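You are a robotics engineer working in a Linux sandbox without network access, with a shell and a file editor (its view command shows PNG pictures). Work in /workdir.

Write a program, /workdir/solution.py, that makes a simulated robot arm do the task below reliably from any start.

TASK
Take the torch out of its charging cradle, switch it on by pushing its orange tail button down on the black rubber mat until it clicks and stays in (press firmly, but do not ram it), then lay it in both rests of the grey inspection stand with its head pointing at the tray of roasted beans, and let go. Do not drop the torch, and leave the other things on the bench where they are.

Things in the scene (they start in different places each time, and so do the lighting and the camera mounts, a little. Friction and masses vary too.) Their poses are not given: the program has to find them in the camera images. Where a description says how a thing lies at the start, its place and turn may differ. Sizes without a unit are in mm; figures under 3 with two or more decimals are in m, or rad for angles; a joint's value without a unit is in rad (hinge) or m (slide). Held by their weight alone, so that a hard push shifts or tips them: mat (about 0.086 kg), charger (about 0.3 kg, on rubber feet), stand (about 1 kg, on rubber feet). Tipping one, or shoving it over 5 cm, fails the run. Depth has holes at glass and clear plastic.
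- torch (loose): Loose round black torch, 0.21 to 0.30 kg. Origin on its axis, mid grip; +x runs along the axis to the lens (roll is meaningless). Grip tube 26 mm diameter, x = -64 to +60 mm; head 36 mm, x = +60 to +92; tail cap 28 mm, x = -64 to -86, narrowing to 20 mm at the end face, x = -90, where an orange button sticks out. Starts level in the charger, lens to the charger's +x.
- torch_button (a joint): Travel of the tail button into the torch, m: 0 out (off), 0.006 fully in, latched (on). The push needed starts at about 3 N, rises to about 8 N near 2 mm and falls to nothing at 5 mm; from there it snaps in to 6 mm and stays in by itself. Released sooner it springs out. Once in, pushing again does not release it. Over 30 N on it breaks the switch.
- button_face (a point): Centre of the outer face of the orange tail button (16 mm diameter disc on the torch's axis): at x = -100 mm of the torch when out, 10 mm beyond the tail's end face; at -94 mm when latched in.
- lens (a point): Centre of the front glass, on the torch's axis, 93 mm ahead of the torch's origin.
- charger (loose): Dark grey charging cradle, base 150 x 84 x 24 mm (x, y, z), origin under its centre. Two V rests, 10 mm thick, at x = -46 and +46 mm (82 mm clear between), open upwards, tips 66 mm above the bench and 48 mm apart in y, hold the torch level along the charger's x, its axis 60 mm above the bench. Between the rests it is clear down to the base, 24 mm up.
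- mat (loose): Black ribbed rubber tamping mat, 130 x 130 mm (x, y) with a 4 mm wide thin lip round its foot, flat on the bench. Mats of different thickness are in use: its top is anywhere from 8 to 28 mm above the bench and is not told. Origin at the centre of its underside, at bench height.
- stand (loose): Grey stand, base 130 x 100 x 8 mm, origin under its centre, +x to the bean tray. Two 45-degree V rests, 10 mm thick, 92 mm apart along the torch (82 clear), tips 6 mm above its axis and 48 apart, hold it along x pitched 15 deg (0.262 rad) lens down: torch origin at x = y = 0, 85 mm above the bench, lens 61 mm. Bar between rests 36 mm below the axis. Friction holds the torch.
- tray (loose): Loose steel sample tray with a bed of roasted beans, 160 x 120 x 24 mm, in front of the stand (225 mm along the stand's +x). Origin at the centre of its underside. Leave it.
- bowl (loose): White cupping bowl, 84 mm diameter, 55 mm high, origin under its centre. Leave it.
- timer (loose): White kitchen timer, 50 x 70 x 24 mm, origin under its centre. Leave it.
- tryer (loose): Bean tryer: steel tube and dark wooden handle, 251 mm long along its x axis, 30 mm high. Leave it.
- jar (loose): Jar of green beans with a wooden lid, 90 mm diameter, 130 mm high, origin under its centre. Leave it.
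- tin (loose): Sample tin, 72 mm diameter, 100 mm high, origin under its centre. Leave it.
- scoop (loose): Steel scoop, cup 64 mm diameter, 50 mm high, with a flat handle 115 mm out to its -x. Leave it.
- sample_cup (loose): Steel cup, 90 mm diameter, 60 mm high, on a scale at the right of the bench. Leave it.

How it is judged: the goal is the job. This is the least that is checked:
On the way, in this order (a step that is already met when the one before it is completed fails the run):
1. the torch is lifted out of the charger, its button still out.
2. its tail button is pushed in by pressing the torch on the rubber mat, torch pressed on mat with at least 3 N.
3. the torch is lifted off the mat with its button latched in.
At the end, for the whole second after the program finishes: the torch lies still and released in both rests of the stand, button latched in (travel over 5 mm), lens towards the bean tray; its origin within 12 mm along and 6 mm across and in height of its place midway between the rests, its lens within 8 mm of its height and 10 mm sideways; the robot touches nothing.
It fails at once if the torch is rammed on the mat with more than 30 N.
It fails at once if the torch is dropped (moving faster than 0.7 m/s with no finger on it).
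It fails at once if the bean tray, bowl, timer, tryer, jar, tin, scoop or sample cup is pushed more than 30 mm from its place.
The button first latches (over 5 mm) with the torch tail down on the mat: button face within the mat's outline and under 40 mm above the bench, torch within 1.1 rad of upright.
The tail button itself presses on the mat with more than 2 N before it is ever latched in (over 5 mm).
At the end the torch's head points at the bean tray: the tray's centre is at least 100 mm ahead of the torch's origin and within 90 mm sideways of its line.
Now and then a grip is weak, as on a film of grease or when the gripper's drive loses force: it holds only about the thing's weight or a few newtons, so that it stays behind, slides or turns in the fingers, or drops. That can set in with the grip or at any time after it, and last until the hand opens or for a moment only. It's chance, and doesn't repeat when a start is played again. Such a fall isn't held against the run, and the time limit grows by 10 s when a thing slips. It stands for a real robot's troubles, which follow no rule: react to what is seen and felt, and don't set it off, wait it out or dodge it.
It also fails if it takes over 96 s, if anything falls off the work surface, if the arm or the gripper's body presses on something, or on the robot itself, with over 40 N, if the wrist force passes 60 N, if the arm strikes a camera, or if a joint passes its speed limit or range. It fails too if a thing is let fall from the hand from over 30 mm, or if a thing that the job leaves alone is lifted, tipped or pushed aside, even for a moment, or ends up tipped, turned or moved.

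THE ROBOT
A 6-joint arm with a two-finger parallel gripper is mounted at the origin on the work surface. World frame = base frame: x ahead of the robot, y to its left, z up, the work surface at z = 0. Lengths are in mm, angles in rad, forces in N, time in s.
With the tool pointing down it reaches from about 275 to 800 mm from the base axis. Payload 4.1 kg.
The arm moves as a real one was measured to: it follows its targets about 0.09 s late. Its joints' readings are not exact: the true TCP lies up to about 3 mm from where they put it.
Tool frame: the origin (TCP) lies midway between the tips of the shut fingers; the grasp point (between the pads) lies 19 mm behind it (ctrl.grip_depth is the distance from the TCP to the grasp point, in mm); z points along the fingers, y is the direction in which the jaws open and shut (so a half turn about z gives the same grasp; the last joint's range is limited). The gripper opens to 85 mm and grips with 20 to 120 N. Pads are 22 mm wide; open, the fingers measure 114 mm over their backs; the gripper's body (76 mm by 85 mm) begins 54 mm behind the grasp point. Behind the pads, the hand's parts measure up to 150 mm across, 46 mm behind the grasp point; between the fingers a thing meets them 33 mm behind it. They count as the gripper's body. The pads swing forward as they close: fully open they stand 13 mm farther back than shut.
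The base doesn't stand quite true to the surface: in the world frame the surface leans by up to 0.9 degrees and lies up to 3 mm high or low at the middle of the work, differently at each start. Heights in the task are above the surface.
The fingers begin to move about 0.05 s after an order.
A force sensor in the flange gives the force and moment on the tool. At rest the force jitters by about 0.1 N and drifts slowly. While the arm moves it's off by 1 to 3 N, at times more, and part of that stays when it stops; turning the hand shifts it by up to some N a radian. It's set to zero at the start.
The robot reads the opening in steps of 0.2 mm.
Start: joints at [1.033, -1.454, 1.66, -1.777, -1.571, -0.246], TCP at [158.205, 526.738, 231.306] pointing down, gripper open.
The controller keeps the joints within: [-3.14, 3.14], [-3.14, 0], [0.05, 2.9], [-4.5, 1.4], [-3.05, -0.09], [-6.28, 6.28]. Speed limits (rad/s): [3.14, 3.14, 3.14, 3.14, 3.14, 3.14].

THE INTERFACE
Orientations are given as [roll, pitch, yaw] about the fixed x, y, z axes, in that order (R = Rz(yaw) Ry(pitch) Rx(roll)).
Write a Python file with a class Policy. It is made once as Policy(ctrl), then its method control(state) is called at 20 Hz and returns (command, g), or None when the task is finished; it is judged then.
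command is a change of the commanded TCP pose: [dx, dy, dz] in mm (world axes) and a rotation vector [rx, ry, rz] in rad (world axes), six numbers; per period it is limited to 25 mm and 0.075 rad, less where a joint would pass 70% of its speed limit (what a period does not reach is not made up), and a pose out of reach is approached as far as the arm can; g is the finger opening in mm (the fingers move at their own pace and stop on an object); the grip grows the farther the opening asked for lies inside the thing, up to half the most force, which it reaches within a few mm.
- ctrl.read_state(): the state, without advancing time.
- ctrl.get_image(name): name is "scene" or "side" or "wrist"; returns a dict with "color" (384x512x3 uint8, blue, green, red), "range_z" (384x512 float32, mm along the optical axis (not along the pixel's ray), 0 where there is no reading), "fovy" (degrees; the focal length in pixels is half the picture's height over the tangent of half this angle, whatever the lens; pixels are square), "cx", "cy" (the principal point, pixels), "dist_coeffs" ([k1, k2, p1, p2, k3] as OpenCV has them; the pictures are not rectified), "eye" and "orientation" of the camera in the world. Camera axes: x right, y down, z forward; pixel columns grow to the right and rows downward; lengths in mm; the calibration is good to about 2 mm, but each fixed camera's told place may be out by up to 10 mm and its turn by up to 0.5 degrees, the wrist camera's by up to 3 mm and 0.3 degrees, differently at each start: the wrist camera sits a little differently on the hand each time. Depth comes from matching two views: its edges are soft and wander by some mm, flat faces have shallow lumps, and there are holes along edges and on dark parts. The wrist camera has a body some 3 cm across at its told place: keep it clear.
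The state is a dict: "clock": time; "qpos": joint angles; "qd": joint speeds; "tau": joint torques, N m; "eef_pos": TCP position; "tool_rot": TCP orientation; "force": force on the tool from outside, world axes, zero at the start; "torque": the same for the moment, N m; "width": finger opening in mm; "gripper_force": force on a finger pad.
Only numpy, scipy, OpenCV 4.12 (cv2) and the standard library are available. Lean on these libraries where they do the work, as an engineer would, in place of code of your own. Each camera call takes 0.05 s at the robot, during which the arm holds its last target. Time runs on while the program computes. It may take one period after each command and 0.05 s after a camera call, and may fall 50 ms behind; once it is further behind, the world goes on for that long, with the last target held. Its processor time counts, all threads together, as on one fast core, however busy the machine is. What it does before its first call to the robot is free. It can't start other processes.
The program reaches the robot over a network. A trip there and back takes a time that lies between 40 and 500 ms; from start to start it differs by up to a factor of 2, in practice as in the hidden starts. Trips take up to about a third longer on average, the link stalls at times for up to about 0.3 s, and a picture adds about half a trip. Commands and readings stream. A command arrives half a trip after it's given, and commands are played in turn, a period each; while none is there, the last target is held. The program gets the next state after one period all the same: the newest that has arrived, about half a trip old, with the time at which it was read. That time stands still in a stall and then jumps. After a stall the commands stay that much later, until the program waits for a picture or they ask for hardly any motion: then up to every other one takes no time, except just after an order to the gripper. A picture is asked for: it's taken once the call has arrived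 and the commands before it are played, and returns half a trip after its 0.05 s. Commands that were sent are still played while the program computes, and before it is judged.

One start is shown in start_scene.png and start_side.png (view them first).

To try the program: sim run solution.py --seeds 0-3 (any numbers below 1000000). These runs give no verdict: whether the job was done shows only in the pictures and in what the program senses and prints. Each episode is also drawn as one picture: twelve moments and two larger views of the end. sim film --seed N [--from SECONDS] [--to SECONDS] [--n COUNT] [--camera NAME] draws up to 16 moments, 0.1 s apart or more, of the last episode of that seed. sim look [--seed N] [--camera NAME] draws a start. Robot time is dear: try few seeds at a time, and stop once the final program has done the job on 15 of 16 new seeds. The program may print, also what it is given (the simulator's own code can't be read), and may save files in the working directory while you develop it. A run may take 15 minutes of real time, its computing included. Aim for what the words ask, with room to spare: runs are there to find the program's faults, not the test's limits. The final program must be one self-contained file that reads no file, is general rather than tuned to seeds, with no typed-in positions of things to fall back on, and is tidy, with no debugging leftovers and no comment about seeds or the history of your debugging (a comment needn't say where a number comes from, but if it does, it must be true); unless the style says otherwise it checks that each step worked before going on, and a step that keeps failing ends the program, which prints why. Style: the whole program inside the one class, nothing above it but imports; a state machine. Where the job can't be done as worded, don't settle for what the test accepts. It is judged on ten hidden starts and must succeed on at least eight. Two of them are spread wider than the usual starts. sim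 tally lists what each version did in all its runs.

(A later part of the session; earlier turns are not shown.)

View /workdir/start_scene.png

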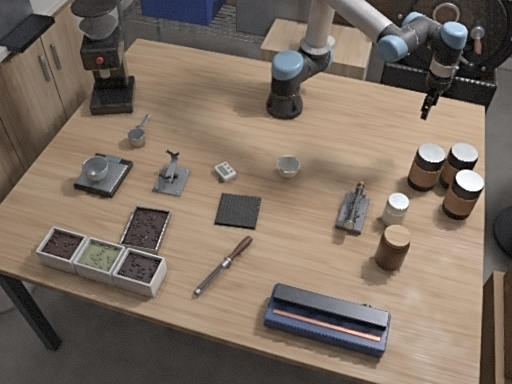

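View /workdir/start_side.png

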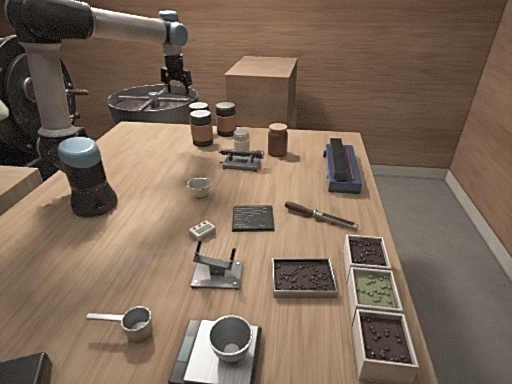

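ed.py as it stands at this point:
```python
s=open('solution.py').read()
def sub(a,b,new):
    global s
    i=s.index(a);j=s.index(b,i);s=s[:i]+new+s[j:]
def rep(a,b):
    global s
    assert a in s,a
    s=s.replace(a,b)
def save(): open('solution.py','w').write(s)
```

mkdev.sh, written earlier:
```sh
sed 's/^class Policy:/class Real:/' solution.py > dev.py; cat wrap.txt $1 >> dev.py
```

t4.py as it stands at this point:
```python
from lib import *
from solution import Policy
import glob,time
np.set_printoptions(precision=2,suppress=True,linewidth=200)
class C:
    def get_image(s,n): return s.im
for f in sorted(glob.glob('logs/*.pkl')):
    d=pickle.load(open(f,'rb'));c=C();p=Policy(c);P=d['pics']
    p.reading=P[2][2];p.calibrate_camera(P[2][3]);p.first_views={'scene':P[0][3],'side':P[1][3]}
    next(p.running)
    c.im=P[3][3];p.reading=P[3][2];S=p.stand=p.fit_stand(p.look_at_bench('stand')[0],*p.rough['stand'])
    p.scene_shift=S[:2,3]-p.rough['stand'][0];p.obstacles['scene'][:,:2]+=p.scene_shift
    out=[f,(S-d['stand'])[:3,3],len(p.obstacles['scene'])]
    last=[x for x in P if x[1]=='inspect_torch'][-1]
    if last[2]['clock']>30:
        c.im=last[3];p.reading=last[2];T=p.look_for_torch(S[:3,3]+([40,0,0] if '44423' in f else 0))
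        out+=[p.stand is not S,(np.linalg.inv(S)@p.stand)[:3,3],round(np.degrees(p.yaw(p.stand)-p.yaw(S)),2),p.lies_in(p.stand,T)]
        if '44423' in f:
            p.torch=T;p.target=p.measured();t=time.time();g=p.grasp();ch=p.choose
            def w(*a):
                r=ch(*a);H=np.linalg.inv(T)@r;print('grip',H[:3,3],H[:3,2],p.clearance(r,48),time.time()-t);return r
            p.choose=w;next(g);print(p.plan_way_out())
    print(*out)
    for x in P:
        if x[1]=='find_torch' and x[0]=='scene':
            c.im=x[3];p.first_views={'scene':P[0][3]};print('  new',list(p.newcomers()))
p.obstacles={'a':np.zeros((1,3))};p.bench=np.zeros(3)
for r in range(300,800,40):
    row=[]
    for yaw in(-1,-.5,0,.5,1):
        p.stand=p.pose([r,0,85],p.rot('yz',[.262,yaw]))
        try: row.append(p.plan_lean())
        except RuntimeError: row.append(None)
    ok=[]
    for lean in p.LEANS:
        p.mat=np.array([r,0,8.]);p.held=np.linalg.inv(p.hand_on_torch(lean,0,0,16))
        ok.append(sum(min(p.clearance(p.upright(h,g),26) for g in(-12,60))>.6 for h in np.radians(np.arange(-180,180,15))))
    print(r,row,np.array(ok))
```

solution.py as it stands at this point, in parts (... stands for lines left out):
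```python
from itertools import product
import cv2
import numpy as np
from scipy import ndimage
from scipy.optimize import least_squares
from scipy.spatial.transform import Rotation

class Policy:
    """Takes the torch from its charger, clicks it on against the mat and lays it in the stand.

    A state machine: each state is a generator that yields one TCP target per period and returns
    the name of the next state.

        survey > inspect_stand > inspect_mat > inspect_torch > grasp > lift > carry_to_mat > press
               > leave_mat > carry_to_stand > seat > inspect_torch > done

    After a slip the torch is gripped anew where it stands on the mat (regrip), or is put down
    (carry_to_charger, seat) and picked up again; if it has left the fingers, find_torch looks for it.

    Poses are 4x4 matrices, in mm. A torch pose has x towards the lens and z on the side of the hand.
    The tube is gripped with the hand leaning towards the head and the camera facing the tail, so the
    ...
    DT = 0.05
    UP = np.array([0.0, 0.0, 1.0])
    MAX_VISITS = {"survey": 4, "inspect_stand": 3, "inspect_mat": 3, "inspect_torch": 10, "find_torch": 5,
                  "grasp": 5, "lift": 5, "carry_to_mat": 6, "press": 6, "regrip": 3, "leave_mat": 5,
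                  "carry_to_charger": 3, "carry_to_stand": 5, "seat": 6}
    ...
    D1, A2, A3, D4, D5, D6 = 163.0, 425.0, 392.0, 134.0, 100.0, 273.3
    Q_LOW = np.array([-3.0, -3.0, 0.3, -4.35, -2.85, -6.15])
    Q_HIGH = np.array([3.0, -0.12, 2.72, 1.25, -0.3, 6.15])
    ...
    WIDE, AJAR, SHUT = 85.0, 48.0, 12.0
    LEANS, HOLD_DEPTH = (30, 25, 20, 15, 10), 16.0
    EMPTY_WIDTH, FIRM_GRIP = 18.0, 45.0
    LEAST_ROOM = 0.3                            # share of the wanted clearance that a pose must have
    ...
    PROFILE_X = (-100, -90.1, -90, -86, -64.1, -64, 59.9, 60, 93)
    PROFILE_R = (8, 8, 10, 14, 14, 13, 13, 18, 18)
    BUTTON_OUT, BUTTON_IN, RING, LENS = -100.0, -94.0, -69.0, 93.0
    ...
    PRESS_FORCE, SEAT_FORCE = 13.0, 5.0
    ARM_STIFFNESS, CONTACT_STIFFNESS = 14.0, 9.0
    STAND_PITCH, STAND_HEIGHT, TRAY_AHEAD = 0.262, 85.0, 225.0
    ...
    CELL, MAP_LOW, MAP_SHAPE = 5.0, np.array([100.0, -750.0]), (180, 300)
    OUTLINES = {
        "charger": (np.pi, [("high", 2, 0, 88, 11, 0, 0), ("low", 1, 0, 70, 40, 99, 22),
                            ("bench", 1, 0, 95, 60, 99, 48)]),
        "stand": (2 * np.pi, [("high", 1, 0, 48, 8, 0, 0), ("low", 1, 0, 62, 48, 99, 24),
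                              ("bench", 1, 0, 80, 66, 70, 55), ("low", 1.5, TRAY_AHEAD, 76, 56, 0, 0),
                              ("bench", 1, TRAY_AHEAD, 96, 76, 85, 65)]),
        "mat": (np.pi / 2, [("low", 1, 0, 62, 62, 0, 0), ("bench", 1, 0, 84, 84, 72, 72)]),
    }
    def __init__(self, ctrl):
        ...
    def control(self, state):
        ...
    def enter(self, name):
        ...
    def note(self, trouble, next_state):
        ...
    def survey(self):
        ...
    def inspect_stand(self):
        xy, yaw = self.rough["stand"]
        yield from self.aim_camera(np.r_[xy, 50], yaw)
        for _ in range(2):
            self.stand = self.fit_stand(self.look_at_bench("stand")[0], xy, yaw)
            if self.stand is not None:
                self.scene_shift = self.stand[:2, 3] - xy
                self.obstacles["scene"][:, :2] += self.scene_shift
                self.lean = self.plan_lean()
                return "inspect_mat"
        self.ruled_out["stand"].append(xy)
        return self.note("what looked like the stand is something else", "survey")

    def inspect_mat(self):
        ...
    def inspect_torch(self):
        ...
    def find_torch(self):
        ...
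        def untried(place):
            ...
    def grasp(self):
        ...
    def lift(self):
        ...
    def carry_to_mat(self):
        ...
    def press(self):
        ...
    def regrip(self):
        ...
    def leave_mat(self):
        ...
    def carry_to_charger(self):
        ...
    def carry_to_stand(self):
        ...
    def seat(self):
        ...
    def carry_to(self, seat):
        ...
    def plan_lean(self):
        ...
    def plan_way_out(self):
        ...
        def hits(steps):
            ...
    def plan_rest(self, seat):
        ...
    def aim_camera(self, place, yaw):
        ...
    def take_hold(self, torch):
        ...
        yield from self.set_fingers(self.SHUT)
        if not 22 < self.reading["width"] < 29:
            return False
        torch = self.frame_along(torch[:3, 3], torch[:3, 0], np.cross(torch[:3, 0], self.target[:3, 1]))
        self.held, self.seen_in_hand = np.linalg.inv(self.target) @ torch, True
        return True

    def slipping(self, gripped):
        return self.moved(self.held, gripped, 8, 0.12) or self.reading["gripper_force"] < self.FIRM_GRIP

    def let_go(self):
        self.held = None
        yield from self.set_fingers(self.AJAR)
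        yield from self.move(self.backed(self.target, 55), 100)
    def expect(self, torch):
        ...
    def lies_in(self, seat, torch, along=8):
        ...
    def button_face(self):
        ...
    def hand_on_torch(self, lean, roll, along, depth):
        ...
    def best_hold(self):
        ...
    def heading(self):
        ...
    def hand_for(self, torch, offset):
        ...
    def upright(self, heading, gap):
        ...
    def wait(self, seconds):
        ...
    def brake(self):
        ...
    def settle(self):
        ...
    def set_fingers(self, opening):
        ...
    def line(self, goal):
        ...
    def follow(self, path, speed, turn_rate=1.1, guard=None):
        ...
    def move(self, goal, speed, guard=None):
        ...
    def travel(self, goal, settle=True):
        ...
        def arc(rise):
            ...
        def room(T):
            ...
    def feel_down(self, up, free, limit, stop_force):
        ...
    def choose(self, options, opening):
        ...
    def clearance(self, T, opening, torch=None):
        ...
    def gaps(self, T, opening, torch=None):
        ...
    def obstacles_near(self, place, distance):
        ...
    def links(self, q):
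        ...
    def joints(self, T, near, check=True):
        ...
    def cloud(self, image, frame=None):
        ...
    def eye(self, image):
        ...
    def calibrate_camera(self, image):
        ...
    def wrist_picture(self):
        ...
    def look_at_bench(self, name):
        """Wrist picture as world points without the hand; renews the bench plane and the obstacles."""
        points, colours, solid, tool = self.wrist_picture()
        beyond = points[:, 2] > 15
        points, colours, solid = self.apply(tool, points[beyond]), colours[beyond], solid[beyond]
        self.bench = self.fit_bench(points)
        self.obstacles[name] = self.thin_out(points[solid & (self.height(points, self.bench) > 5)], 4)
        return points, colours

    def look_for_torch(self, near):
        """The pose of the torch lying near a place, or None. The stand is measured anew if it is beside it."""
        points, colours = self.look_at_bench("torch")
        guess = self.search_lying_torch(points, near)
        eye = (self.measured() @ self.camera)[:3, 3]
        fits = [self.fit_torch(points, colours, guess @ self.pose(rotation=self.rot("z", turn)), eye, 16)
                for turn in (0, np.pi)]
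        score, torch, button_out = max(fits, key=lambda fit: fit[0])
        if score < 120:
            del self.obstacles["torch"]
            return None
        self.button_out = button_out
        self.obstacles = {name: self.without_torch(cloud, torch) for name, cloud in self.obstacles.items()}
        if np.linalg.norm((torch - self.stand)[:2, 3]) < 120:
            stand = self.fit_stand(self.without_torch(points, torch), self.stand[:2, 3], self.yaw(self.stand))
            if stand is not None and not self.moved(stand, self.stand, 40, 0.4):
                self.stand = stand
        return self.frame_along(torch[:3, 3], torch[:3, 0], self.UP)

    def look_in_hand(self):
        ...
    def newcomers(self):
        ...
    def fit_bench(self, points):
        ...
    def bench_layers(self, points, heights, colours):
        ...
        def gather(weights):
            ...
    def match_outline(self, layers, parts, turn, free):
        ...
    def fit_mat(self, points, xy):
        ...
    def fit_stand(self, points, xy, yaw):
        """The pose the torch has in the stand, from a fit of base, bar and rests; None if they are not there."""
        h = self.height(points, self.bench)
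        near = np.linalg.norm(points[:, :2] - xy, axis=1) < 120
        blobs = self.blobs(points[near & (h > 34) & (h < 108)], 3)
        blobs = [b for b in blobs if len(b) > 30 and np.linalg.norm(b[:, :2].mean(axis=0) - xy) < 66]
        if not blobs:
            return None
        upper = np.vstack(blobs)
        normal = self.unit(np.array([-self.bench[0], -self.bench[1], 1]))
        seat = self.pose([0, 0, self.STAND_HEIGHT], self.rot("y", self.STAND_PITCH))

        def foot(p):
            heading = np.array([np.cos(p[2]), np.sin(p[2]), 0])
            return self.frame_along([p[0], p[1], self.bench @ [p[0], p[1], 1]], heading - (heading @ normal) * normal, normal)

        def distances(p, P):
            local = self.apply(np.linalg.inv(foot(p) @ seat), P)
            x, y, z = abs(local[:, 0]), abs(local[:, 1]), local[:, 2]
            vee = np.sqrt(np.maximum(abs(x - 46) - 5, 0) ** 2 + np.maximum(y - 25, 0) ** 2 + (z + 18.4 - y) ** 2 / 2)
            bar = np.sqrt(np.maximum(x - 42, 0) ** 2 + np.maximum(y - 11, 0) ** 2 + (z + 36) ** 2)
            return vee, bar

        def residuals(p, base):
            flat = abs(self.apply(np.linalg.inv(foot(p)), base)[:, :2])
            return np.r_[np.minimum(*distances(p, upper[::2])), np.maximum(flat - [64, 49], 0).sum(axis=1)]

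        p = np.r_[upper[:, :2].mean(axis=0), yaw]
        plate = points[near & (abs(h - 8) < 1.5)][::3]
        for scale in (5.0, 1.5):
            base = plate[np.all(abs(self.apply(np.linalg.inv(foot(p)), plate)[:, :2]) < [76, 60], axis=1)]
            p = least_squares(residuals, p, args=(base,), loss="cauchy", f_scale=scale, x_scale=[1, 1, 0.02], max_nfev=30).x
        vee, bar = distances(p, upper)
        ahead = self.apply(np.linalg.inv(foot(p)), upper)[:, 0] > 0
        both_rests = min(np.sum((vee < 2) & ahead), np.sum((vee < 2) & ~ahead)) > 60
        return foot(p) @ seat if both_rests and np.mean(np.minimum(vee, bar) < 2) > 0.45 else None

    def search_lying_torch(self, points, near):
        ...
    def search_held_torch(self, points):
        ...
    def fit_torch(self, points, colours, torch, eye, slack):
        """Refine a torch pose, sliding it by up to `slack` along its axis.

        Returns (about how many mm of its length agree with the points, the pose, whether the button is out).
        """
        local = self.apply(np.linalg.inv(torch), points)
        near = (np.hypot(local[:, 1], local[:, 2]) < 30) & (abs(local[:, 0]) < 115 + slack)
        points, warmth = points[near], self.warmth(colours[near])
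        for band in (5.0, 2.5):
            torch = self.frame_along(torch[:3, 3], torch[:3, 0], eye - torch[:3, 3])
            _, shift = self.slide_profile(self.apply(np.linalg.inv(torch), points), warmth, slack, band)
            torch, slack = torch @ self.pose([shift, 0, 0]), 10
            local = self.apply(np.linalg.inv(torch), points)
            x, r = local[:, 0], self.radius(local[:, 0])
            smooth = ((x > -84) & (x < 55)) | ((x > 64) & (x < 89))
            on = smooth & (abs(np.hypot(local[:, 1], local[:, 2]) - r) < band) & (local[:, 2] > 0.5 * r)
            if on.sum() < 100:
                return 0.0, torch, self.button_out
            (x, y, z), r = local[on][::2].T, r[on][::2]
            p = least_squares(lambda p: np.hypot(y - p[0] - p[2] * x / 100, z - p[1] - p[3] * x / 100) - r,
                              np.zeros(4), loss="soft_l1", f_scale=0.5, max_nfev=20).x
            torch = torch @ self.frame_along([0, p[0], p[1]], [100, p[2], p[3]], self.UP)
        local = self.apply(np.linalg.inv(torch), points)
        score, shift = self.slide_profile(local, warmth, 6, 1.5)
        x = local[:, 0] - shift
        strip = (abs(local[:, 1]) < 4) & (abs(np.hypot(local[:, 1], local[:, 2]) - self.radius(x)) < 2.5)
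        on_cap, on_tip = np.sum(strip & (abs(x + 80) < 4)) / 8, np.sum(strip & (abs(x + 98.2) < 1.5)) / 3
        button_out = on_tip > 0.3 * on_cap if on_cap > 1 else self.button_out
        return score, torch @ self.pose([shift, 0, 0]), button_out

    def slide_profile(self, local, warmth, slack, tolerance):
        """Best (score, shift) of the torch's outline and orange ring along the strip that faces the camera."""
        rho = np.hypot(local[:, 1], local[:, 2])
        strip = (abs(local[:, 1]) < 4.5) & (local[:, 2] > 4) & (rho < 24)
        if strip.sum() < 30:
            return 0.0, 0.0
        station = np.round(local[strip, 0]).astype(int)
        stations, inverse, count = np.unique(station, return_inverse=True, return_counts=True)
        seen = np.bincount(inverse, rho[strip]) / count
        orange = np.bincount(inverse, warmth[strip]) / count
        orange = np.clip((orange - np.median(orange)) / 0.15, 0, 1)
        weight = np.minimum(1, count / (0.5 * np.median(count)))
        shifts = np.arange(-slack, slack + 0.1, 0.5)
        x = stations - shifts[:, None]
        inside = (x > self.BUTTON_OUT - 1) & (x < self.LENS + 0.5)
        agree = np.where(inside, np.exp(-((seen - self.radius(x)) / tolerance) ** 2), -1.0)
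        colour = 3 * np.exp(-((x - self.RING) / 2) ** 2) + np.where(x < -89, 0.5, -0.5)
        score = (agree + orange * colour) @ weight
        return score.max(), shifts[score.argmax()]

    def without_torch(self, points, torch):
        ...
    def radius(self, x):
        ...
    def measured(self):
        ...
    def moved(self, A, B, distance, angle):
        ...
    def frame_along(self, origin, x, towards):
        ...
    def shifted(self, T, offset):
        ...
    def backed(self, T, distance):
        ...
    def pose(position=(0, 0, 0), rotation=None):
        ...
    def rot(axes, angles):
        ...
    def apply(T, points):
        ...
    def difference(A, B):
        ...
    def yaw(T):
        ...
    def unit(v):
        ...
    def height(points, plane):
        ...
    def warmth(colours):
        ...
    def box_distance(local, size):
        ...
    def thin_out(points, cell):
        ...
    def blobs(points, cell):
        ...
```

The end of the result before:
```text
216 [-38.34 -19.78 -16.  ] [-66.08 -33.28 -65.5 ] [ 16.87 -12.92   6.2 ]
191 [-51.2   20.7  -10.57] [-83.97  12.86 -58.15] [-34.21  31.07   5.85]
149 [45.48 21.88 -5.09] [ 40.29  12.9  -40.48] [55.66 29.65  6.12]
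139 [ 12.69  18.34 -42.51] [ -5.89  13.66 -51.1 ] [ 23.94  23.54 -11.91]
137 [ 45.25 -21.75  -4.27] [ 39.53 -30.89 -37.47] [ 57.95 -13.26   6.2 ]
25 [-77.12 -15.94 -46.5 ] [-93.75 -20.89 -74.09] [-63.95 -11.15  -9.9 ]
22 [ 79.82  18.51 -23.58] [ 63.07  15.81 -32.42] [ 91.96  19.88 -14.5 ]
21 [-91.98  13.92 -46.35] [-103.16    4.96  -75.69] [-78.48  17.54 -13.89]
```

```bash
cd /workdir; python3 - <<'E'
from ed import *
rep('''> 5)], 4)
        return points, colours
''','''> 5)], 4)
        return points, colours, solid
''')
rep('points, colours = self.look_at_bench("torch")','points, colours, solid = self.look_at_bench("torch")')
rep("self.without_torch(points, torch), self.stand","self.without_torch(points[solid], torch), self.stand")
rep('''            self.stand = self.fit_stand(self.look_at_bench("stand")[0], xy, yaw)
''','''            points, _, solid = self.look_at_bench("stand")
            self.stand = self.fit_stand(points[solid], xy, yaw)
''')
rep("len(b) > 30 and","len(b) > 15 and")
rep("np.sum((vee < 2) & ~ahead)) > 60","np.sum((vee < 2) & ~ahead)) > 30")
save()
t=open('t4.py').read().replace("S=p.stand=p.fit_stand(p.look_at_bench('stand')[0],*p.rough['stand'])","a,_,so=p.look_at_bench('stand');S=p.stand=p.fit_stand(a[so],*p.rough['stand'])").replace("p.first_views={'scene':P[0][3]};","p.last_known=np.zeros(3);p.first_views={x[0]:P[x[0]=='side'][3]};").replace(" and x[0]=='scene'"," and x[0]!='wrist'").split("p.obstacles={'a'")[0]
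open('t4.py','w').write(t)
E
sed 's/^        return foot(p) @ seat if both/        print("   vee",np.sum((vee < 2) \& ahead), np.sum((vee < 2) \& ~ahead),np.mean(np.minimum(vee, bar) < 2).round(2))\n&/; s/^        button_out = on_tip/        if score>110: print("   tip",on_tip,on_cap)\n&/' solution.py > soldbg.py; sed 's/from solution/from soldbg/' t4.py > t4d.py; python3 t4d.py
```

```text
   vee 623 668 0.94
   tip 0.0 12.25
   vee 153 158 0.79
logs/12796.pkl [0.62 0.08 0.07] 4132 True [-1.14  0.   -0.32] -0.26 True
   vee 633 567 0.94
   tip 0.6666666666666666 11.5
   vee 116 117 0.73
logs/16446.pkl [ 0.32 -0.08  0.02] 3866 True [-0.37  0.24 -0.04] -0.19 True
   vee 605 560 0.95
   tip 0.0 12.5
   tip 0.0 2.75
   vee 110 132 0.75
logs/36879.pkl [ 0.51 -0.12  0.08] 3867 True [-0.45  0.4  -0.28] -0.33 True
   vee 651 692 0.95
   tip 0.0 12.75
   vee 121 159 0.8
logs/39993.pkl [ 0.45 -0.19  0.  ] 4373 True [-0.55  0.34  0.04] 0.08 True
   vee 633 697 0.95
logs/40028.pkl [ 0.56 -0.    0.06] 4009
   vee 604 616 0.94
logs/41392.pkl [ 0.65 -0.17  0.02] 4040
   vee 621 537 0.95
   tip 0.0 9.125
   vee 573 629 0.96
grip [-48.    -2.74  -7.52] [-0.   -0.34 -0.94] 1.116853789873663 1.9067089557647705
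[array([11.51, 16.35, 10.  ]), array([ 0.,  0., 70.])]
logs/44423.pkl [0.56 0.13 0.05] 4118 True [-0.38 -0.22 -0.07] -0.14 False
  new [array([ 496.37, -242.82,   30.  ])]
   vee 675 682 0.93
   tip 0.0 11.25
   vee 140 124 0.78
logs/48203.pkl [ 0.57 -0.03  0.01] 4037 True [-0.16  0.23 -0.05] 0.17 True
  new [array([558.09, 144.62,  30.  ])]
   vee 658 675 0.94
   tip 0.3333333333333333 12.375
   vee 127 99 0.77
logs/78392.pkl [ 0.41 -0.18  0.04] 4133 True [-0.19  0.1   0.08] -0.1 True
   vee 552 644 0.95
   tip 0.0 12.25
   vee 124 141 0.77
logs/87887.pkl [ 0.53 -0.14  0.03] 4201 True [-0.43  0.37 -0.21] 0.44 True
   vee 617 628 0.95
   tip 2.3333333333333335 12.125
   tip 1.3333333333333333 2.5
   vee 132 130 0.78
logs/90810.pkl [ 0.55 -0.1   0.08] 4179 True [-0.86  0.15 -0.2 ] 0.14 True
   vee 559 637 0.95
   tip 0.3333333333333333 12.25
   vee 150 123 0.74
logs/98193.pkl [0.48 0.01 0.01] 4137 True [-0.71  0.05 -0.16] 0.49 True
```

```bash
cd /workdir; cat > t6.py <<'E'
exec(open('t4d.py').read().split("for f in")[0])
import soldbg,io,contextlib
for f in sorted(glob.glob('logs/*.pkl')):
    d=pickle.load(open(f,'rb'));c=C();p=Policy(c);P=d['pics'];p.reading=P[2][2];p.calibrate_camera(P[2][3]);row=[]
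    p.stand=p.pose([0,0,0])
    for n,state,st,im in P[5:]:
        if n!='wrist':continue
        c.im=im;p.reading=st;b=io.StringIO()
        with contextlib.redirect_stdout(b):
            if state=='inspect_torch':
                T=p.measured()@p.camera;p.look_for_torch(p.apply(T,[0,-15,310]))
            else: p.look_in_hand()
        l=[x.split() for x in b.getvalue().splitlines() if 'tip' in x]
        if l: row.append('%s:%.2f'%(state[:3],float(l[0][1])/(float(l[0][2])+1e-9)))
    print(' '.join(row))
E
python3 t6.py; sed -n 1,330p solution.py
```

```text
ins:0.55 lif:0.49 car:0.41 pre:0.46 lea:0.00 car:0.00 ins:0.00
ins:0.52 lif:0.34 car:0.49 pre:0.35 lea:0.00 car:0.00 ins:0.05
ins:0.38 lif:0.38 car:0.44 pre:0.44 reg:0.00 lea:0.00 car:0.00 ins:0.00
ins:0.37 lif:0.52 car:0.51 pre:0.55 reg:0.00 lea:0.00 pre:0.00 lea:0.00 car:0.00 ins:0.00
ins:0.69 lif:0.45 car:0.42 pre:0.53 reg:0.13 reg:0.51 pre:0.55 reg:0.00 reg:0.00 pre:0.00 reg:0.00 reg:0.00 pre:0.00
ins:0.39 lif:0.43 car:0.50 pre:0.52 reg:0.00 lea:0.00 pre:0.00 reg:0.00 lea:0.00 pre:0.00 reg:0.00 lea:0.00 pre:0.00
ins:0.51 lif:0.36 car:0.49 pre:0.51 lea:0.00 ins:0.00 ins:0.00
ins:0.55 lif:0.55 ins:0.57 ins:0.70 lif:0.98 car:0.99 ins:0.72 lif:0.53 car:0.47 pre:0.53 lea:0.00 car:0.00 ins:0.00
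ins:0.37 lif:0.37 car:0.38 pre:0.38 lea:0.00 car:0.00 ins:0.03
ins:0.43 lif:0.40 car:0.46 pre:0.47 lea:0.00 car:0.00 ins:0.00
ins:0.61 lif:0.49 car:0.43 pre:0.44 lea:0.00 car:0.00 ins:0.19
ins:0.46 lif:0.63 ins:0.58 lif:0.45 car:0.50 pre:0.52 lea:0.00 car:0.00 ins:0.03
from itertools import product

import cv2
import numpy as np
from scipy import ndimage
from scipy.optimize import least_squares
from scipy.spatial.transform import Rotation


class Policy:
    """Takes the torch from its charger, clicks it on against the mat and lays it in the stand.

    A state machine: each state is a generator that yields one TCP target per period and returns
    the name of the next state.

        survey > inspect_stand > inspect_mat > inspect_torch > grasp > lift > carry_to_mat > press
               > leave_mat > carry_to_stand > seat > inspect_torch > done

    After a slip the torch is gripped anew where it stands on the mat (regrip), or is put down
    (carry_to_charger, seat) and picked up again; if it has left the fingers, find_torch looks for it.

    Poses are 4x4 matrices, in mm. A torch pose has x towards the lens and z on the side of the hand.
    The tube is gripped with the hand leaning towards the head and the camera facing the tail, so the
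    wrist stays high when the torch is upright and the button stays in view.
    """

    DT = 0.05
    UP = np.array([0.0, 0.0, 1.0])
    MAX_VISITS = {"survey": 4, "inspect_stand": 3, "inspect_mat": 3, "inspect_torch": 10, "find_torch": 5,
                  "grasp": 5, "lift": 5, "carry_to_mat": 6, "press": 6, "regrip": 3, "leave_mat": 5,
                  "carry_to_charger": 3, "carry_to_stand": 5, "seat": 6}

    # Arm: link lengths (the last one up to the TCP) and the joint range the planner may use.
    D1, A2, A3, D4, D5, D6 = 163.0, 425.0, 392.0, 134.0, 100.0, 273.3
    Q_LOW = np.array([-3.0, -3.0, 0.3, -4.35, -2.85, -6.15])
    Q_HIGH = np.array([3.0, -0.12, 2.72, 1.25, -0.3, 6.15])

    # Hand: finger openings; leans towards the head (degrees, best first); how far behind the TCP the
    # torch's axis is held; the opening and the pad force below which the hand is empty or the grip weak.
    WIDE, AJAR, SHUT = 85.0, 48.0, 12.0
    LEANS, HOLD_DEPTH = (30, 25, 20, 15, 10), 16.0
    EMPTY_WIDTH, FIRM_GRIP = 18.0, 45.0
    LEAST_ROOM = 0.3                            # share of the wanted clearance that a pose must have

    # Torch: radius along the axis, and places on the axis.
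    PROFILE_X = (-100, -90.1, -90, -86, -64.1, -64, 59.9, 60, 93)
    PROFILE_R = (8, 8, 10, 14, 14, 13, 13, 18, 18)
    BUTTON_OUT, BUTTON_IN, RING, LENS = -100.0, -94.0, -69.0, 93.0

    # Forces to stop at (N); the stiffness (N/mm) near the base, of the arm alone and with the grip.
    PRESS_FORCE, SEAT_FORCE = 13.0, 5.0
    ARM_STIFFNESS, CONTACT_STIFFNESS = 14.0, 9.0

    STAND_PITCH, STAND_HEIGHT, TRAY_AHEAD = 0.262, 85.0, 225.0

    # Bench map for the fixed cameras. An outline is a list of rectangles or rectangular rings:
    # (layer, weight, centre x, half length, half width, inner half length, inner half width).
    CELL, MAP_LOW, MAP_SHAPE = 5.0, np.array([100.0, -750.0]), (180, 300)
    OUTLINES = {
        "charger": (np.pi, [("high", 2, 0, 88, 11, 0, 0), ("low", 1, 0, 70, 40, 99, 22),
                            ("bench", 1, 0, 95, 60, 99, 48)]),
        "stand": (2 * np.pi, [("high", 1, 0, 48, 8, 0, 0), ("low", 1, 0, 62, 48, 99, 24),
                              ("bench", 1, 0, 80, 66, 70, 55), ("low", 1.5, TRAY_AHEAD, 76, 56, 0, 0),
                              ("bench", 1, TRAY_AHEAD, 96, 76, 85, 65)]),
        "mat": (np.pi / 2, [("low", 1, 0, 62, 62, 0, 0), ("bench", 1, 0, 84, 84, 72, 72)]),
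    }

    def __init__(self, ctrl):
        self.ctrl = ctrl
        self.reading = None
        self.target = self.home = None          # commanded TCP pose; the pose at the start
        self.last_step = np.zeros(3)
        self.opening = self.WIDE
        self.camera = self.told_camera = None   # wrist camera in the tool frame: corrected, and as told
        self.first_views = {}                   # the fixed cameras' pictures of the untouched bench
        self.rough = {}                         # name: (xy, yaw) from the scene camera
        self.ruled_out = {name: [] for name in (*self.OUTLINES, "torch")}
        self.scene_shift = np.zeros(2)          # wrist camera's places minus the scene camera's
        self.bench = np.zeros(3)                # z = a x + b y + c where the wrist camera last looked
        self.obstacles = {}
        self.stand = self.charger = None        # the torch's pose when it lies in each
        self.mat = None                         # centre of the mat's top
        self.expected = None                    # where to look for the torch: (xyz, yaw)
        self.torch = None                       # its pose when it was last seen lying
        self.held = None                        # its pose in the tool frame while gripped
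        self.last_known = None                  # where it was last seen lying or felt to slip out
        self.rest = None                        # its pose where it is to be put down
        self.lean = self.LEANS[0]
        self.seen_in_hand = True
        self.button_out = True
        self.switched_on = False
        self.visits = dict.fromkeys(self.MAX_VISITS, 0)
        self.trouble = ""
        self.state = self.running = None
        self.enter("survey")

    # ------------------------------------------------------------------ state machine

    def control(self, state):
        self.reading = state
        if self.target is None:
            self.target = self.home = self.measured()
        empty = state["width"] < self.EMPTY_WIDTH or (not self.seen_in_hand and state["gripper_force"] < 1)
        if self.held is not None and empty:
            self.held, self.last_known = None, state["eef_pos"]
            self.enter(self.note("the torch left the fingers", "find_torch"))
        while self.running is not None:
            try:
                target = next(self.running)
            except StopIteration as end:
                self.enter(end.value)
            except RuntimeError as error:
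                self.enter(self.note(str(error), "failed"))
            else:
                self.last_step, turn = self.difference(target, self.target)
                self.target = target
                return np.r_[self.last_step, turn], self.opening
        return None

    def enter(self, name):
        self.state, self.running = name, None
        if name == "done":
            print("Done: the torch is switched on and lies in the stand.")
        elif name == "failed":
            print(f"Giving up: {self.trouble}.")
        elif self.visits[name] >= self.MAX_VISITS[name]:
            print(f"Giving up after {self.visits[name]} tries of '{name}': {self.trouble}.")
        else:
            self.visits[name] += 1
            self.running = getattr(self, name)()

    def note(self, trouble, next_state):
        self.trouble = trouble
        print(f"{self.reading['clock']:.1f} s, {self.state}: {trouble}")
        return next_state

    # ------------------------------------------------------------------ states

    def survey(self):
        """Find charger, stand and mat roughly with the scene camera."""
        if not self.first_views:
            self.first_views = {name: self.ctrl.get_image(name) for name in ("scene", "side")}
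            self.calibrate_camera(self.ctrl.get_image("wrist"))
        points, colours, solid = self.cloud(self.first_views["scene"])
        heights = self.height(points, self.fit_bench(points))
        layers = self.bench_layers(points, heights, colours)
        grid = (np.dstack(np.indices(self.MAP_SHAPE)) + 0.5) * self.CELL + self.MAP_LOW
        radius = np.linalg.norm(grid, axis=2)
        taken = []
        for name, (turn, parts) in self.OUTLINES.items():
            free = (radius > 250) & (radius < 850)
            for xy in taken + self.ruled_out[name]:
                free &= np.linalg.norm(grid - xy, axis=2) > 85
            score, cell, yaw = self.match_outline(layers, parts, turn, free)
            if score < 0.5:
                return self.note(f"the scene camera does not see the {name}", "failed")
            self.rough[name] = (grid[cell], yaw)
            taken.append(grid[cell])
            if name == "stand":
                taken.append(grid[cell] + self.TRAY_AHEAD * np.array([np.cos(yaw), np.sin(yaw)]))
        apart = np.min([np.linalg.norm(points[:, :2] - xy, axis=1) for xy, _ in self.rough.values()], axis=0)
        tall = solid & (heights < 200) & (((heights > 85) & (apart > 75)) | ((heights > 35) & (apart > 140)))
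        tall &= np.linalg.norm(points[:, :2], axis=1) > 220
        self.obstacles["scene"] = self.thin_out(np.c_[points[tall, :2] + self.scene_shift, heights[tall]], 10)
        xy, yaw = self.rough["charger"]
        self.expected = (np.r_[xy, 60], yaw if xy @ [np.cos(yaw), np.sin(yaw)] > 0 else yaw - np.pi)
        yield self.target
        return "inspect_stand" if self.stand is None else "inspect_mat" if self.mat is None else "inspect_torch"

    def inspect_stand(self):
        xy, yaw = self.rough["stand"]
        yield from self.aim_camera(np.r_[xy, 50], yaw)
        for _ in range(2):
            points, _, solid = self.look_at_bench("stand")
            self.stand = self.fit_stand(points[solid], xy, yaw)
            if self.stand is not None:
                self.scene_shift = self.stand[:2, 3] - xy
                self.obstacles["scene"][:, :2] += self.scene_shift
                self.lean = self.plan_lean()
                return "inspect_mat"
        self.ruled_out["stand"].append(xy)
        return self.note("what looked like the stand is something else", "survey")

    def inspect_mat(self):
        xy = self.rough["mat"][0] + self.scene_shift
        yield from self.aim_camera(np.r_[xy, 20], np.arctan2(xy[1], xy[0]))
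        for _ in range(2):
            self.mat = self.fit_mat(self.look_at_bench("mat")[0], xy)
            if self.mat is not None:
                return "inspect_torch"
        self.ruled_out["mat"].append(xy)
        return self.note("what looked like the mat is something else", "survey")

    def inspect_torch(self):
        """Measure the lying torch: either the job is done or the torch is to be picked up."""
        place, yaw = self.expected
        yield from self.aim_camera(place, yaw)
        torch = self.look_for_torch(place)
        if torch is None:
            torch = self.look_for_torch(place)
        if torch is None and self.charger is None:
            self.ruled_out["charger"].append(place[:2])
            return self.note("what looked like the charger holds no torch", "survey")
        if torch is None:
            self.ruled_out["torch"].append(place[:2])
            return self.note("the torch is not where it was expected", "find_torch")
        self.ruled_out["torch"].clear()
        self.last_known = torch[:3, 3]
        if self.charger is None:
            self.charger = torch
        self.torch = torch
        self.expect(torch)
        if self.switched_on and self.button_out:
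            self.switched_on = False
            return self.note("the button is out", "grasp")
        if self.switched_on and self.lies_in(self.stand, torch):
            return "done"
        if not self.lies_in(self.charger, torch, 30) and not self.lies_in(self.stand, torch, 30):
            yield from self.wait(0.4)
            again = self.look_for_torch(torch[:3, 3])
            if again is None or self.moved(again, torch, 1.5, 0.03):
                self.expect(torch if again is None else again)
                return self.note("the torch is still rolling", "inspect_torch")
        return "grasp"

    def find_torch(self):
        """Look for a lost torch with the fixed cameras; failing that, in the charger and the stand."""
        yield from self.brake()
        self.opening = self.AJAR
        yield from self.wait(0.3)
        rise = max(0.0, 180 - self.target[2, 3])
        yield from self.move(self.shifted(self.target, rise * self.UP), 150)
        if len(self.ruled_out["torch"]) > 0:
            yield from self.travel(self.home)

        def untried(place):
            return all(np.linalg.norm(place[:2] - xy) > 40 for xy in self.ruled_out["torch"])

        place = next(filter(untried, self.newcomers()), None)
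        if place is not None:
            self.expected = (place, np.arctan2(place[1], place[0]))
            return "inspect_torch"
        for seat in sorted((self.charger, self.stand), key=lambda T: np.linalg.norm(T[:3, 3] - self.last_known)):
            if untried(seat[:3, 3]):
                self.expect(seat)
                return "inspect_torch"
        return self.note("the torch is nowhere to be seen", "failed")

    def grasp(self):
        """Grip the tube as near to the best hold as the things round it allow."""
        options = []
        for lean, roll, along, depth in product((self.lean, 20, 10, 0, -15), (0, 10, -10, 20, -20, 35, -35),
                                                (0, 10, -10, 20, -20, 35, -35, -48), (self.HOLD_DEPTH, 11, 8)):
            cost = 0.5 * abs(self.lean - lean) + 0.3 * abs(roll) + 0.4 * abs(along) + self.HOLD_DEPTH - depth
            grip = self.torch @ self.hand_on_torch(lean, roll, along, depth)
            options.append((cost, [self.backed(grip, d) for d in (0, 25, 55)], grip))
        grip = self.choose(options, self.AJAR)
        if grip is None:
            return self.note("there is no room to grip the torch where it lies", "failed")
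        self.opening = self.AJAR
        yield from self.travel(self.backed(grip, 55))
        if not (yield from self.move(grip, 70, guard=12)):
            yield from self.move(self.backed(grip, 55), 100)
            return self.note("the hand touched something on the way in", "inspect_torch")
        if not (yield from self.take_hold(self.torch)):
            yield from self.let_go()
            return self.note("the fingers did not close on the tube", "inspect_torch")
        return "lift"

    def lift(self):
        gripped = self.held
        for step in self.plan_way_out():
            yield from self.move(self.shifted(self.target, step), 70)
        self.look_in_hand()
        if self.slipping(gripped):
            self.rest = self.torch
            return self.note("the torch slips in the fingers", "seat")
        return "carry_to_stand" if self.switched_on else "carry_to_mat"

    def carry_to_mat(self):
        """Stand the torch up over the mat, high enough that it may slide down to its head."""
        now = self.reading["qpos"]
        options = []
        for heading in np.radians(np.arange(-180, 180, 15)):
            over = self.upright(heading, 60)
            q = self.joints(over, now)
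            if q is not None:
                options.append((10 * np.linalg.norm(q - now), [self.upright(heading, -12), over], over))
        over = self.choose(options, 26)
        if over is None:
            return self.note("held like this, the torch cannot be stood on the mat", "carry_to_charger")
        yield from self.travel(over)
        self.look_in_hand()
        return "press"

    def press(self):
        """Push the tail on the mat until the force is well beyond the button's peak."""
        if self.clearance(self.upright(self.heading(), -8), 26) < self.LEAST_ROOM:
            return self.note("the torch has turned in the fingers", "carry_to_mat")
        yield from self.move(self.upright(self.heading(), 14), 80)
        gripped = self.held
        points = self.look_in_hand()
        if self.moved(self.held, gripped, 6, 0.03):
            yield from self.move(self.upright(self.heading(), 14), 40)
        on_top = (np.linalg.norm(points[:, :2] - self.mat[:2], axis=1) < 50) & (abs(points[:, 2] - self.mat[2]) < 7)
        if on_top.sum() > 200:
            self.mat[2] = np.median(points[on_top, 2])
        bottom = self.apply(self.measured() @ self.held, [self.BUTTON_IN, 0, 0])[2] - self.mat[2]
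        doubt = 1 if self.seen_in_hand and on_top.sum() > 200 else 8
        push = yield from self.feel_down(self.UP, bottom - doubt, bottom + 5, self.PRESS_FORCE)
        if push < self.PRESS_FORCE:
            return self.note("the torch slides in the fingers when pressed", "regrip")
        self.switched_on, self.button_out = True, False
        if self.reading["gripper_force"] < self.FIRM_GRIP or self.moved(np.linalg.inv(self.held), self.best_hold(), 14, 0.25):
            return self.note("the torch is held badly", "regrip")
        return "leave_mat"

    def regrip(self):
        """Take a fresh hold of the torch while it stands on the mat, if it is upright enough to stand."""
        yield from self.move(self.shifted(self.target, self.UP), 20)
        for _ in range(3):
            self.look_in_hand()
            torch = self.target @ self.held
            tail = self.apply(torch, [self.BUTTON_IN, 0, 0])
            if not self.seen_in_hand or tail[2] - self.mat[2] > 9 or np.linalg.norm(tail[:2] - self.mat[:2]) > 45:
                break
            if torch[2, 0] < np.cos(0.03):
                erect = self.pose(tail, self.rot("yz", [-np.pi / 2, self.heading()]))
                yield from self.move(self.hand_for(erect, -self.BUTTON_IN * self.UP), 40)
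                continue
```

```bash
cd /workdir; python3 - <<'E'
from ed import *
sub("        x = local[:, 0] - shift\n","    def slide_profile",'''        torch = torch @ self.pose([shift, 0, 0])
        return score, torch, self.button_seen_out(self.apply(np.linalg.inv(torch), np.vstack([eye, points])))

    def button_seen_out(self, local):
        """Whether the button sticks out fully, from the eye and the points in the torch's frame.

        Depth is smeared along the rays at an edge, so each point is taken where its ray meets the button's top.
        If the tail is out of view, what was known before stands.
        """
        eye, points = local[0], local[1:]
        points = points[(abs(points[:, 1]) < 4) & (points[:, 2] > -2)]
        x = eye[0] + (points[:, 0] - eye[0]) * (eye[2] - 8) / (eye[2] - points[:, 2])
        if np.sum(x < -88) < 5:
            return self.button_out
        return np.sort(x)[2] < self.BUTTON_LIMIT

''')
rep("    BUTTON_OUT, BUTTON_IN, RING, LENS = -100.0, -94.0, -69.0, 93.0\n","    BUTTON_OUT, BUTTON_IN, RING, LENS = -100.0, -94.0, -69.0, 93.0\n    BUTTON_LIMIT = -98.0                        # a button that is seen to end beyond this is out\n")
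save()
E
sed 's/^        return np.sort(x)\[2\]/        print("tip",np.sort(x)[2],1)\n&/' solution.py > soldbg.py; sed -i 's/%s:%.2f/%s:%.1f/' t6.py; python3 t6.py
```

```text
ins:-98.1 lif:-98.7 car:-98.2 pre:-123.3 lea:-93.2 car:-92.4 ins:-92.0
ins:-97.9 lif:-98.3 car:-98.7 pre:-122.8 lea:-92.7 car:-92.8 ins:-92.6
ins:-97.3 lif:-98.2 car:-98.5 pre:-123.6 reg:-110.4 lea:-93.1 car:-92.7 ins:-92.9
ins:-98.2 lif:-98.9 car:-99.3 pre:-124.8 reg:-110.4 lea:-92.3 pre:-125.0 lea:-92.8 car:-92.9 ins:-91.9
ins:-99.0 lif:-98.3 car:-98.3 pre:-123.9 reg:-113.7 reg:-129.5 pre:-129.5 reg:-110.0 reg:-126.0 pre:-127.0 reg:-109.1 reg:-125.9 pre:-127.5
ins:-98.0 lif:-98.2 car:-98.6 pre:-123.3 reg:-110.3 lea:-92.5 pre:-124.6 reg:-109.0 lea:-93.5 pre:-124.8 reg:-109.2 lea:-93.0 pre:-124.8
ins:-98.4 lif:-98.3 car:-98.6 pre:-123.9 lea:-93.2 ins:-92.4 ins:-93.1
ins:-98.3 lif:-98.7 ins:-98.6 ins:-98.9 lif:-100.0 car:-100.0 ins:-98.3 lif:-98.6 car:-98.5 pre:-124.7 lea:-92.7 car:-92.3 ins:-92.4
ins:-98.0 lif:-98.3 car:-98.2 pre:-124.5 lea:-92.8 car:-92.4 ins:-91.7
ins:-98.2 lif:-98.2 car:-98.6 pre:-123.7 lea:-92.6 car:-93.0 ins:-92.3
ins:-98.8 lif:-98.4 car:-98.3 pre:-123.6 lea:-92.9 car:-92.9 ins:-92.0
ins:-98.7 lif:-99.4 ins:-98.9 lif:-98.7 car:-98.6 pre:-123.8 lea:-92.7 car:-93.2 ins:-93.1
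```

```bash
cd /workdir; python3 - <<'E'
from ed import *
rep("BUTTON_LIMIT = -98.0","BUTTON_LIMIT = -95.5")
rep("(abs(points[:, 1]) < 4) & (points[:, 2] > -2)]","(abs(points[:, 1]) < 4) & (points[:, 2] > -2) & (points[:, 0] > self.BUTTON_OUT - 3)]")
rep('''        if self.reading["gripper_force"] < self.FIRM_GRIP or self.moved(np.linalg.inv(self.held), self.best_hold(), 14, 0.25):
''','''        if self.slipping(np.linalg.inv(self.best_hold()), 14, 0.25):
''')
rep('''    def slipping(self, gripped):
        return self.moved(self.held, gripped, 8, 0.12) or''','''    def slipping(self, gripped, distance=8, angle=0.12):
        return self.moved(self.held, gripped, distance, angle) or''')
rep('if len(self.ruled_out["torch"]) > 0:','if self.ruled_out["torch"]:')
save()
E
cat > fault.txt <<'E'
    def hook(s,r):
        if r is None or not s.pics: return r
        tag='%d'%(abs(hash(tuple(np.round(s.pics[0][3]['eye'],3))))%100000)
        state,delay,g,dur=FAULTS[tag]
        t=len(s.log)*.05
        if s.state==state and not hasattr(s,'t0'): s.t0=t+delay
        if hasattr(s,'t0') and s.t0<t<s.t0+dur and not hasattr(s,'over'):
            if s.opening>40: s.over=1; return r
            return r[0],g
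        return r
FAULTS={'44423':('carry_to_stand',2.0,40,.4),'36879':('press',0.05,26.3,99),'12796':('carry_to_mat',1.6,40,.4),'78392':('carry_to_stand',0.3,26.2,99)}
E
sh mkdev.sh fault.txt; cp dev.py devfault.py; time sim run devfault.py --seeds 0,6,10,11
```

```text
seed 0: ran (64.38 s, 2.27 s of it while the program computed)
  peaks (forces smoothed over 0.04 s; joint_speed as a share of its limit): {'wrist_N': 14.3, 'joint_speed': 0.34}
  printed:
      16.2 lift held [ -7.6   0.1 -13.9] lean 30.4 skew 0.1 score 138 out True w 24.3 F 59
    19.5 s, carry_to_mat: the torch left the fingers
      24.3 torch [591.   2.  30.] [188, 105]
      25.3 torch [592.   2.  30.] [187, 104]
      32.3 lift held [-1.3  0.1 -8.5] lean 10.3 skew 0.0 score 149 out True w 23.8 F 59
      40.1 carry_to_mat held [-1.3  0.  -8.6] lean 10.3 skew 0.1 score 145 out True w 23.8 F 59
      42.2 press held [-1.3  0.1 -8.6] lean 10.3 skew 0.1 score 144 out True w 23.8 F 59
      45.9 press feel 14.0 free 17.2 went 20.0 dF [-1.1 -0.2 13.9] t 3.2
    45.9 s, press: the torch is held badly
      46.2 regrip held [-1.3  0.  -8.6] lean 10.3 skew 0.1 score 134 out True w 23.8 F 60
      50.9 leave_mat held [ -8.4  -0.1 -12.4] lean 29.5 skew -0.3 score 126 out False w 24.3 F 59
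      55.2 carry_to_stand held [ -8.4  -0.1 -12.3] lean 29.5 skew -0.3 score 127 out False w 24.3 F 59
      59.0 seat feel 5.2 free 5.0 went 7.7 dF [1.1 1.  5.2] t 1.9
      62.2 in stand [ 1.3 -0.3  0.1] [-0.  -0.1] out False [179, 101]
    Done: the torch is switched on and lies in the stand.
    12796 survey@0.0 inspect_stand@1.6 inspect_mat@5.9 inspect_torch@8.1 grasp@10.7 lift@14.8 carry_to_mat@16.2 find_torch@19.5 inspect_torch@20.4 grasp@25.3 lift@30.9 carry_to_mat@32.3 press@40.1 regrip@45.9 leave_mat@49.3 carry_to_stand@50.9 seat@55.2 inspect_torch@61.2 done@62.2
seed 6: ran (65.75 s, 1.54 s of it while the program computed)
  peaks (forces smoothed over 0.04 s; joint_speed as a share of its limit): {'wrist_N': 12.73, 'joint_speed': 0.47}
  printed:
      18.8 lift held [ -7.1   0.1 -13.1] lean 30.4 skew 0.0 score 138 out True w 24.1 F 59
      22.9 carry_to_mat held [ -7.1   0.1 -13.2] lean 30.3 skew 0.1 score 136 out True w 24.1 F 59
      25.1 press held [ -7.1   0.2 -13.2] lean 30.4 skew 0.0 score 134 out True w 24.1 F 59
      31.5 press feel 13.5 free 20.7 went 24.5 dF [-0.8  0.3 13.7] t 5.7
      33.1 leave_mat held [ -7.1   0.1 -13.2] lean 30.3 skew -0.0 score 127 out False w 24.1 F 59
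      37.7 in hand: none [0, 0]
    39.0 s, seat: the torch left the fingers
      43.4 in stand [ 66.1 119.5 -54.5] [23.9 14.8] out False [176, 106]
      44.6 in stand [ 65.6 119.2 -54.7] [23.9 14.8] out False [175, 103]
      51.1 lift held [-2.5  0.1 -6.1] lean 30.2 skew -0.3 score 135 out False w 23.8 F 59
      54.9 carry_to_stand held [-2.5  0.1 -6.1] lean 30.2 skew -0.2 score 135 out False w 23.6 F 59
      59.8 seat feel 6.9 free 5.0 went 8.3 dF [2.3 0.3 6.7] t 2.8
      63.5 in stand [ 0.4  0.  -0.4] [ 0.2 -0.1] out False [174, 100]
    Done: the torch is switched on and lies in the stand.
    78392 survey@0.0 inspect_stand@2.0 inspect_mat@6.6 inspect_torch@9.2 grasp@11.4 lift@16.0 carry_to_mat@18.8 press@22.9 leave_mat@31.5 carry_to_stand@33.1 seat@37.7 find_torch@39.0 inspect_torch@40.6 grasp@44.6 lift@49.7 carry_to_stand@51.1 seat@54.9 inspect_torch@62.3 done@63.5
seed 10: ran (65.63 s, 1.95 s of it while the program computed)
  peaks (forces smoothed over 0.04 s; joint_speed as a share of its limit): {'wrist_N': 12.13, 'joint_speed': 0.36}
  printed:
      18.9 lift held [ -7.6   0.  -13.7] lean 30.4 skew 0.1 score 135 out True w 24.5 F 59
      23.5 carry_to_mat held [ -7.6   0.  -13.8] lean 30.4 skew 0.1 score 132 out True w 24.5 F 59
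      26.0 press held [ -7.6   0.  -13.8] lean 30.4 skew 0.1 score 131 out True w 24.5 F 59
      31.7 press feel 13.7 free 16.3 went 19.5 dF [-0.5  0.2 13.6] t 4.9
      33.6 leave_mat held [ -7.6   0.1 -13.8] lean 30.4 skew 0.0 score 125 out False w 24.5 F 59
    37.6 s, carry_to_stand: the torch left the fingers
      42.5 in stand [ 65.3 124.  -54.2] [ 4.5 16.1] out False [174, 99]
      43.7 in stand [ 66.1 124.  -54. ] [ 4.4 16.1] out False [176, 96]
      50.5 lift held [-4.5  0.1 -6.6] lean 30.3 skew -0.1 score 130 out False w 24.1 F 59
      53.9 carry_to_stand held [-4.5  0.1 -6.6] lean 30.3 skew -0.1 score 129 out False w 24.1 F 59
      59.4 seat feel 5.1 free 5.0 went 7.9 dF [0.7 1.1 5.2] t 2.9
      63.2 in stand [ 2.2  0.1 -0.1] [ 0.1 -0.2] out False [177, 94]
    Done: the torch is switched on and lies in the stand.
    44423 survey@0.0 inspect_stand@2.5 inspect_mat@7.1 inspect_torch@9.7 grasp@12.3 lift@17.3 carry_to_mat@18.9 press@23.5 leave_mat@31.7 carry_to_stand@33.6 find_torch@37.6 inspect_torch@39.4 grasp@43.7 lift@49.0 carry_to_stand@50.5 seat@53.9 inspect_torch@62.0 done@63.2
seed 11: ran (74.38 s, 2.7 s of it while the program computed)
  peaks (forces smoothed over 0.04 s; joint_speed as a share of its limit): {'wrist_N': 12.83, 'joint_speed': 0.39}
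  printed:
      17.2 lift held [ -7.6  -0.  -13.7] lean 30.4 skew -0.1 score 135 out True w 24.5 F 59
      21.3 carry_to_mat held [ -7.6  -0.  -13.9] lean 30.3 skew -0.1 score 135 out True w 24.5 F 59
      23.5 in hand: none [13, 12]
    24.7 s, press: the torch left the fingers
      30.4 torch [595. -76.  21.] [186, 99]
      31.4 torch [598. -76.  21.] [186, 112]
    31.4 s, inspect_torch: the torch is still rolling
      34.3 torch [610. -77.  21.] [185, 102]
      35.4 torch [613. -76.  21.] [185, 98]
    35.4 s, inspect_torch: the torch is still rolling
      36.9 torch [616. -76.  21.] [185, 104]
      38.1 torch [618. -76.  21.] [184, 106]
    38.1 s, inspect_torch: the torch is still rolling
      39.4 torch [619. -76.  21.] [186, 106]
      40.6 torch [620. -76.  21.] [184, 103]
      46.5 lift held [-4.  -0.  -6.4] lean 30.4 skew -0.0 score 141 out True w 24.1 F 59
      50.2 carry_to_mat held [-3.5 -0.1 -6.6] lean 30.3 skew 0.1 score 139 out True w 24.1 F 59
      52.3 press held [-3.5 -0.1 -6.6] lean 30.3 skew 0.1 score 137 out True w 24.1 F 59
      58.6 press feel 15.0 free 18.7 went 22.8 dF [-1.3  0.4 15.1] t 5.8
      60.3 leave_mat held [-4.  -0.1 -6.6] lean 30.3 skew 0.1 score 131 out False w 24.1 F 59
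      64.6 carry_to_stand held [-4.  -0.1 -6.5] lean 30.3 skew -0.0 score 134 out False w 24.1 F 59
      68.8 seat feel 5.1 free 5.0 went 7.2 dF [ 1.3 -1.1  4.7] t 2.1
      72.2 in stand [ 1.2 -0.3 -0.1] [-0.1 -0.1] out False [180, 105]
    Done: the torch is switched on and lies in the stand.
    36879 survey@0.0 inspect_stand@1.9 inspect_mat@6.6 inspect_torch@9.1 grasp@11.3 lift@15.8 carry_to_mat@17.2 press@21.3 find_torch@24.7 inspect_torch@26.3 inspect_torch@31.4 inspect_torch@35.4 inspect_torch@38.1 grasp@40.6 lift@45.1 carry_to_mat@46.5 press@50.2 leave_mat@58.6 carry_to_stand@60.3 seat@64.6 inspect_torch@71.0 done@72.2
seed 0 drawn, picture: /workdir/pics/film_30_0.png
seed 6 drawn, picture: /workdir/pics/film_30_6.png
seed 10 drawn, picture: /workdir/pics/film_30_10.png
seed 11 drawn, picture: /workdir/pics/film_30_11.png
4 run

real	4m53.017s
user	0m0.071s
sys	0m0.025s
```

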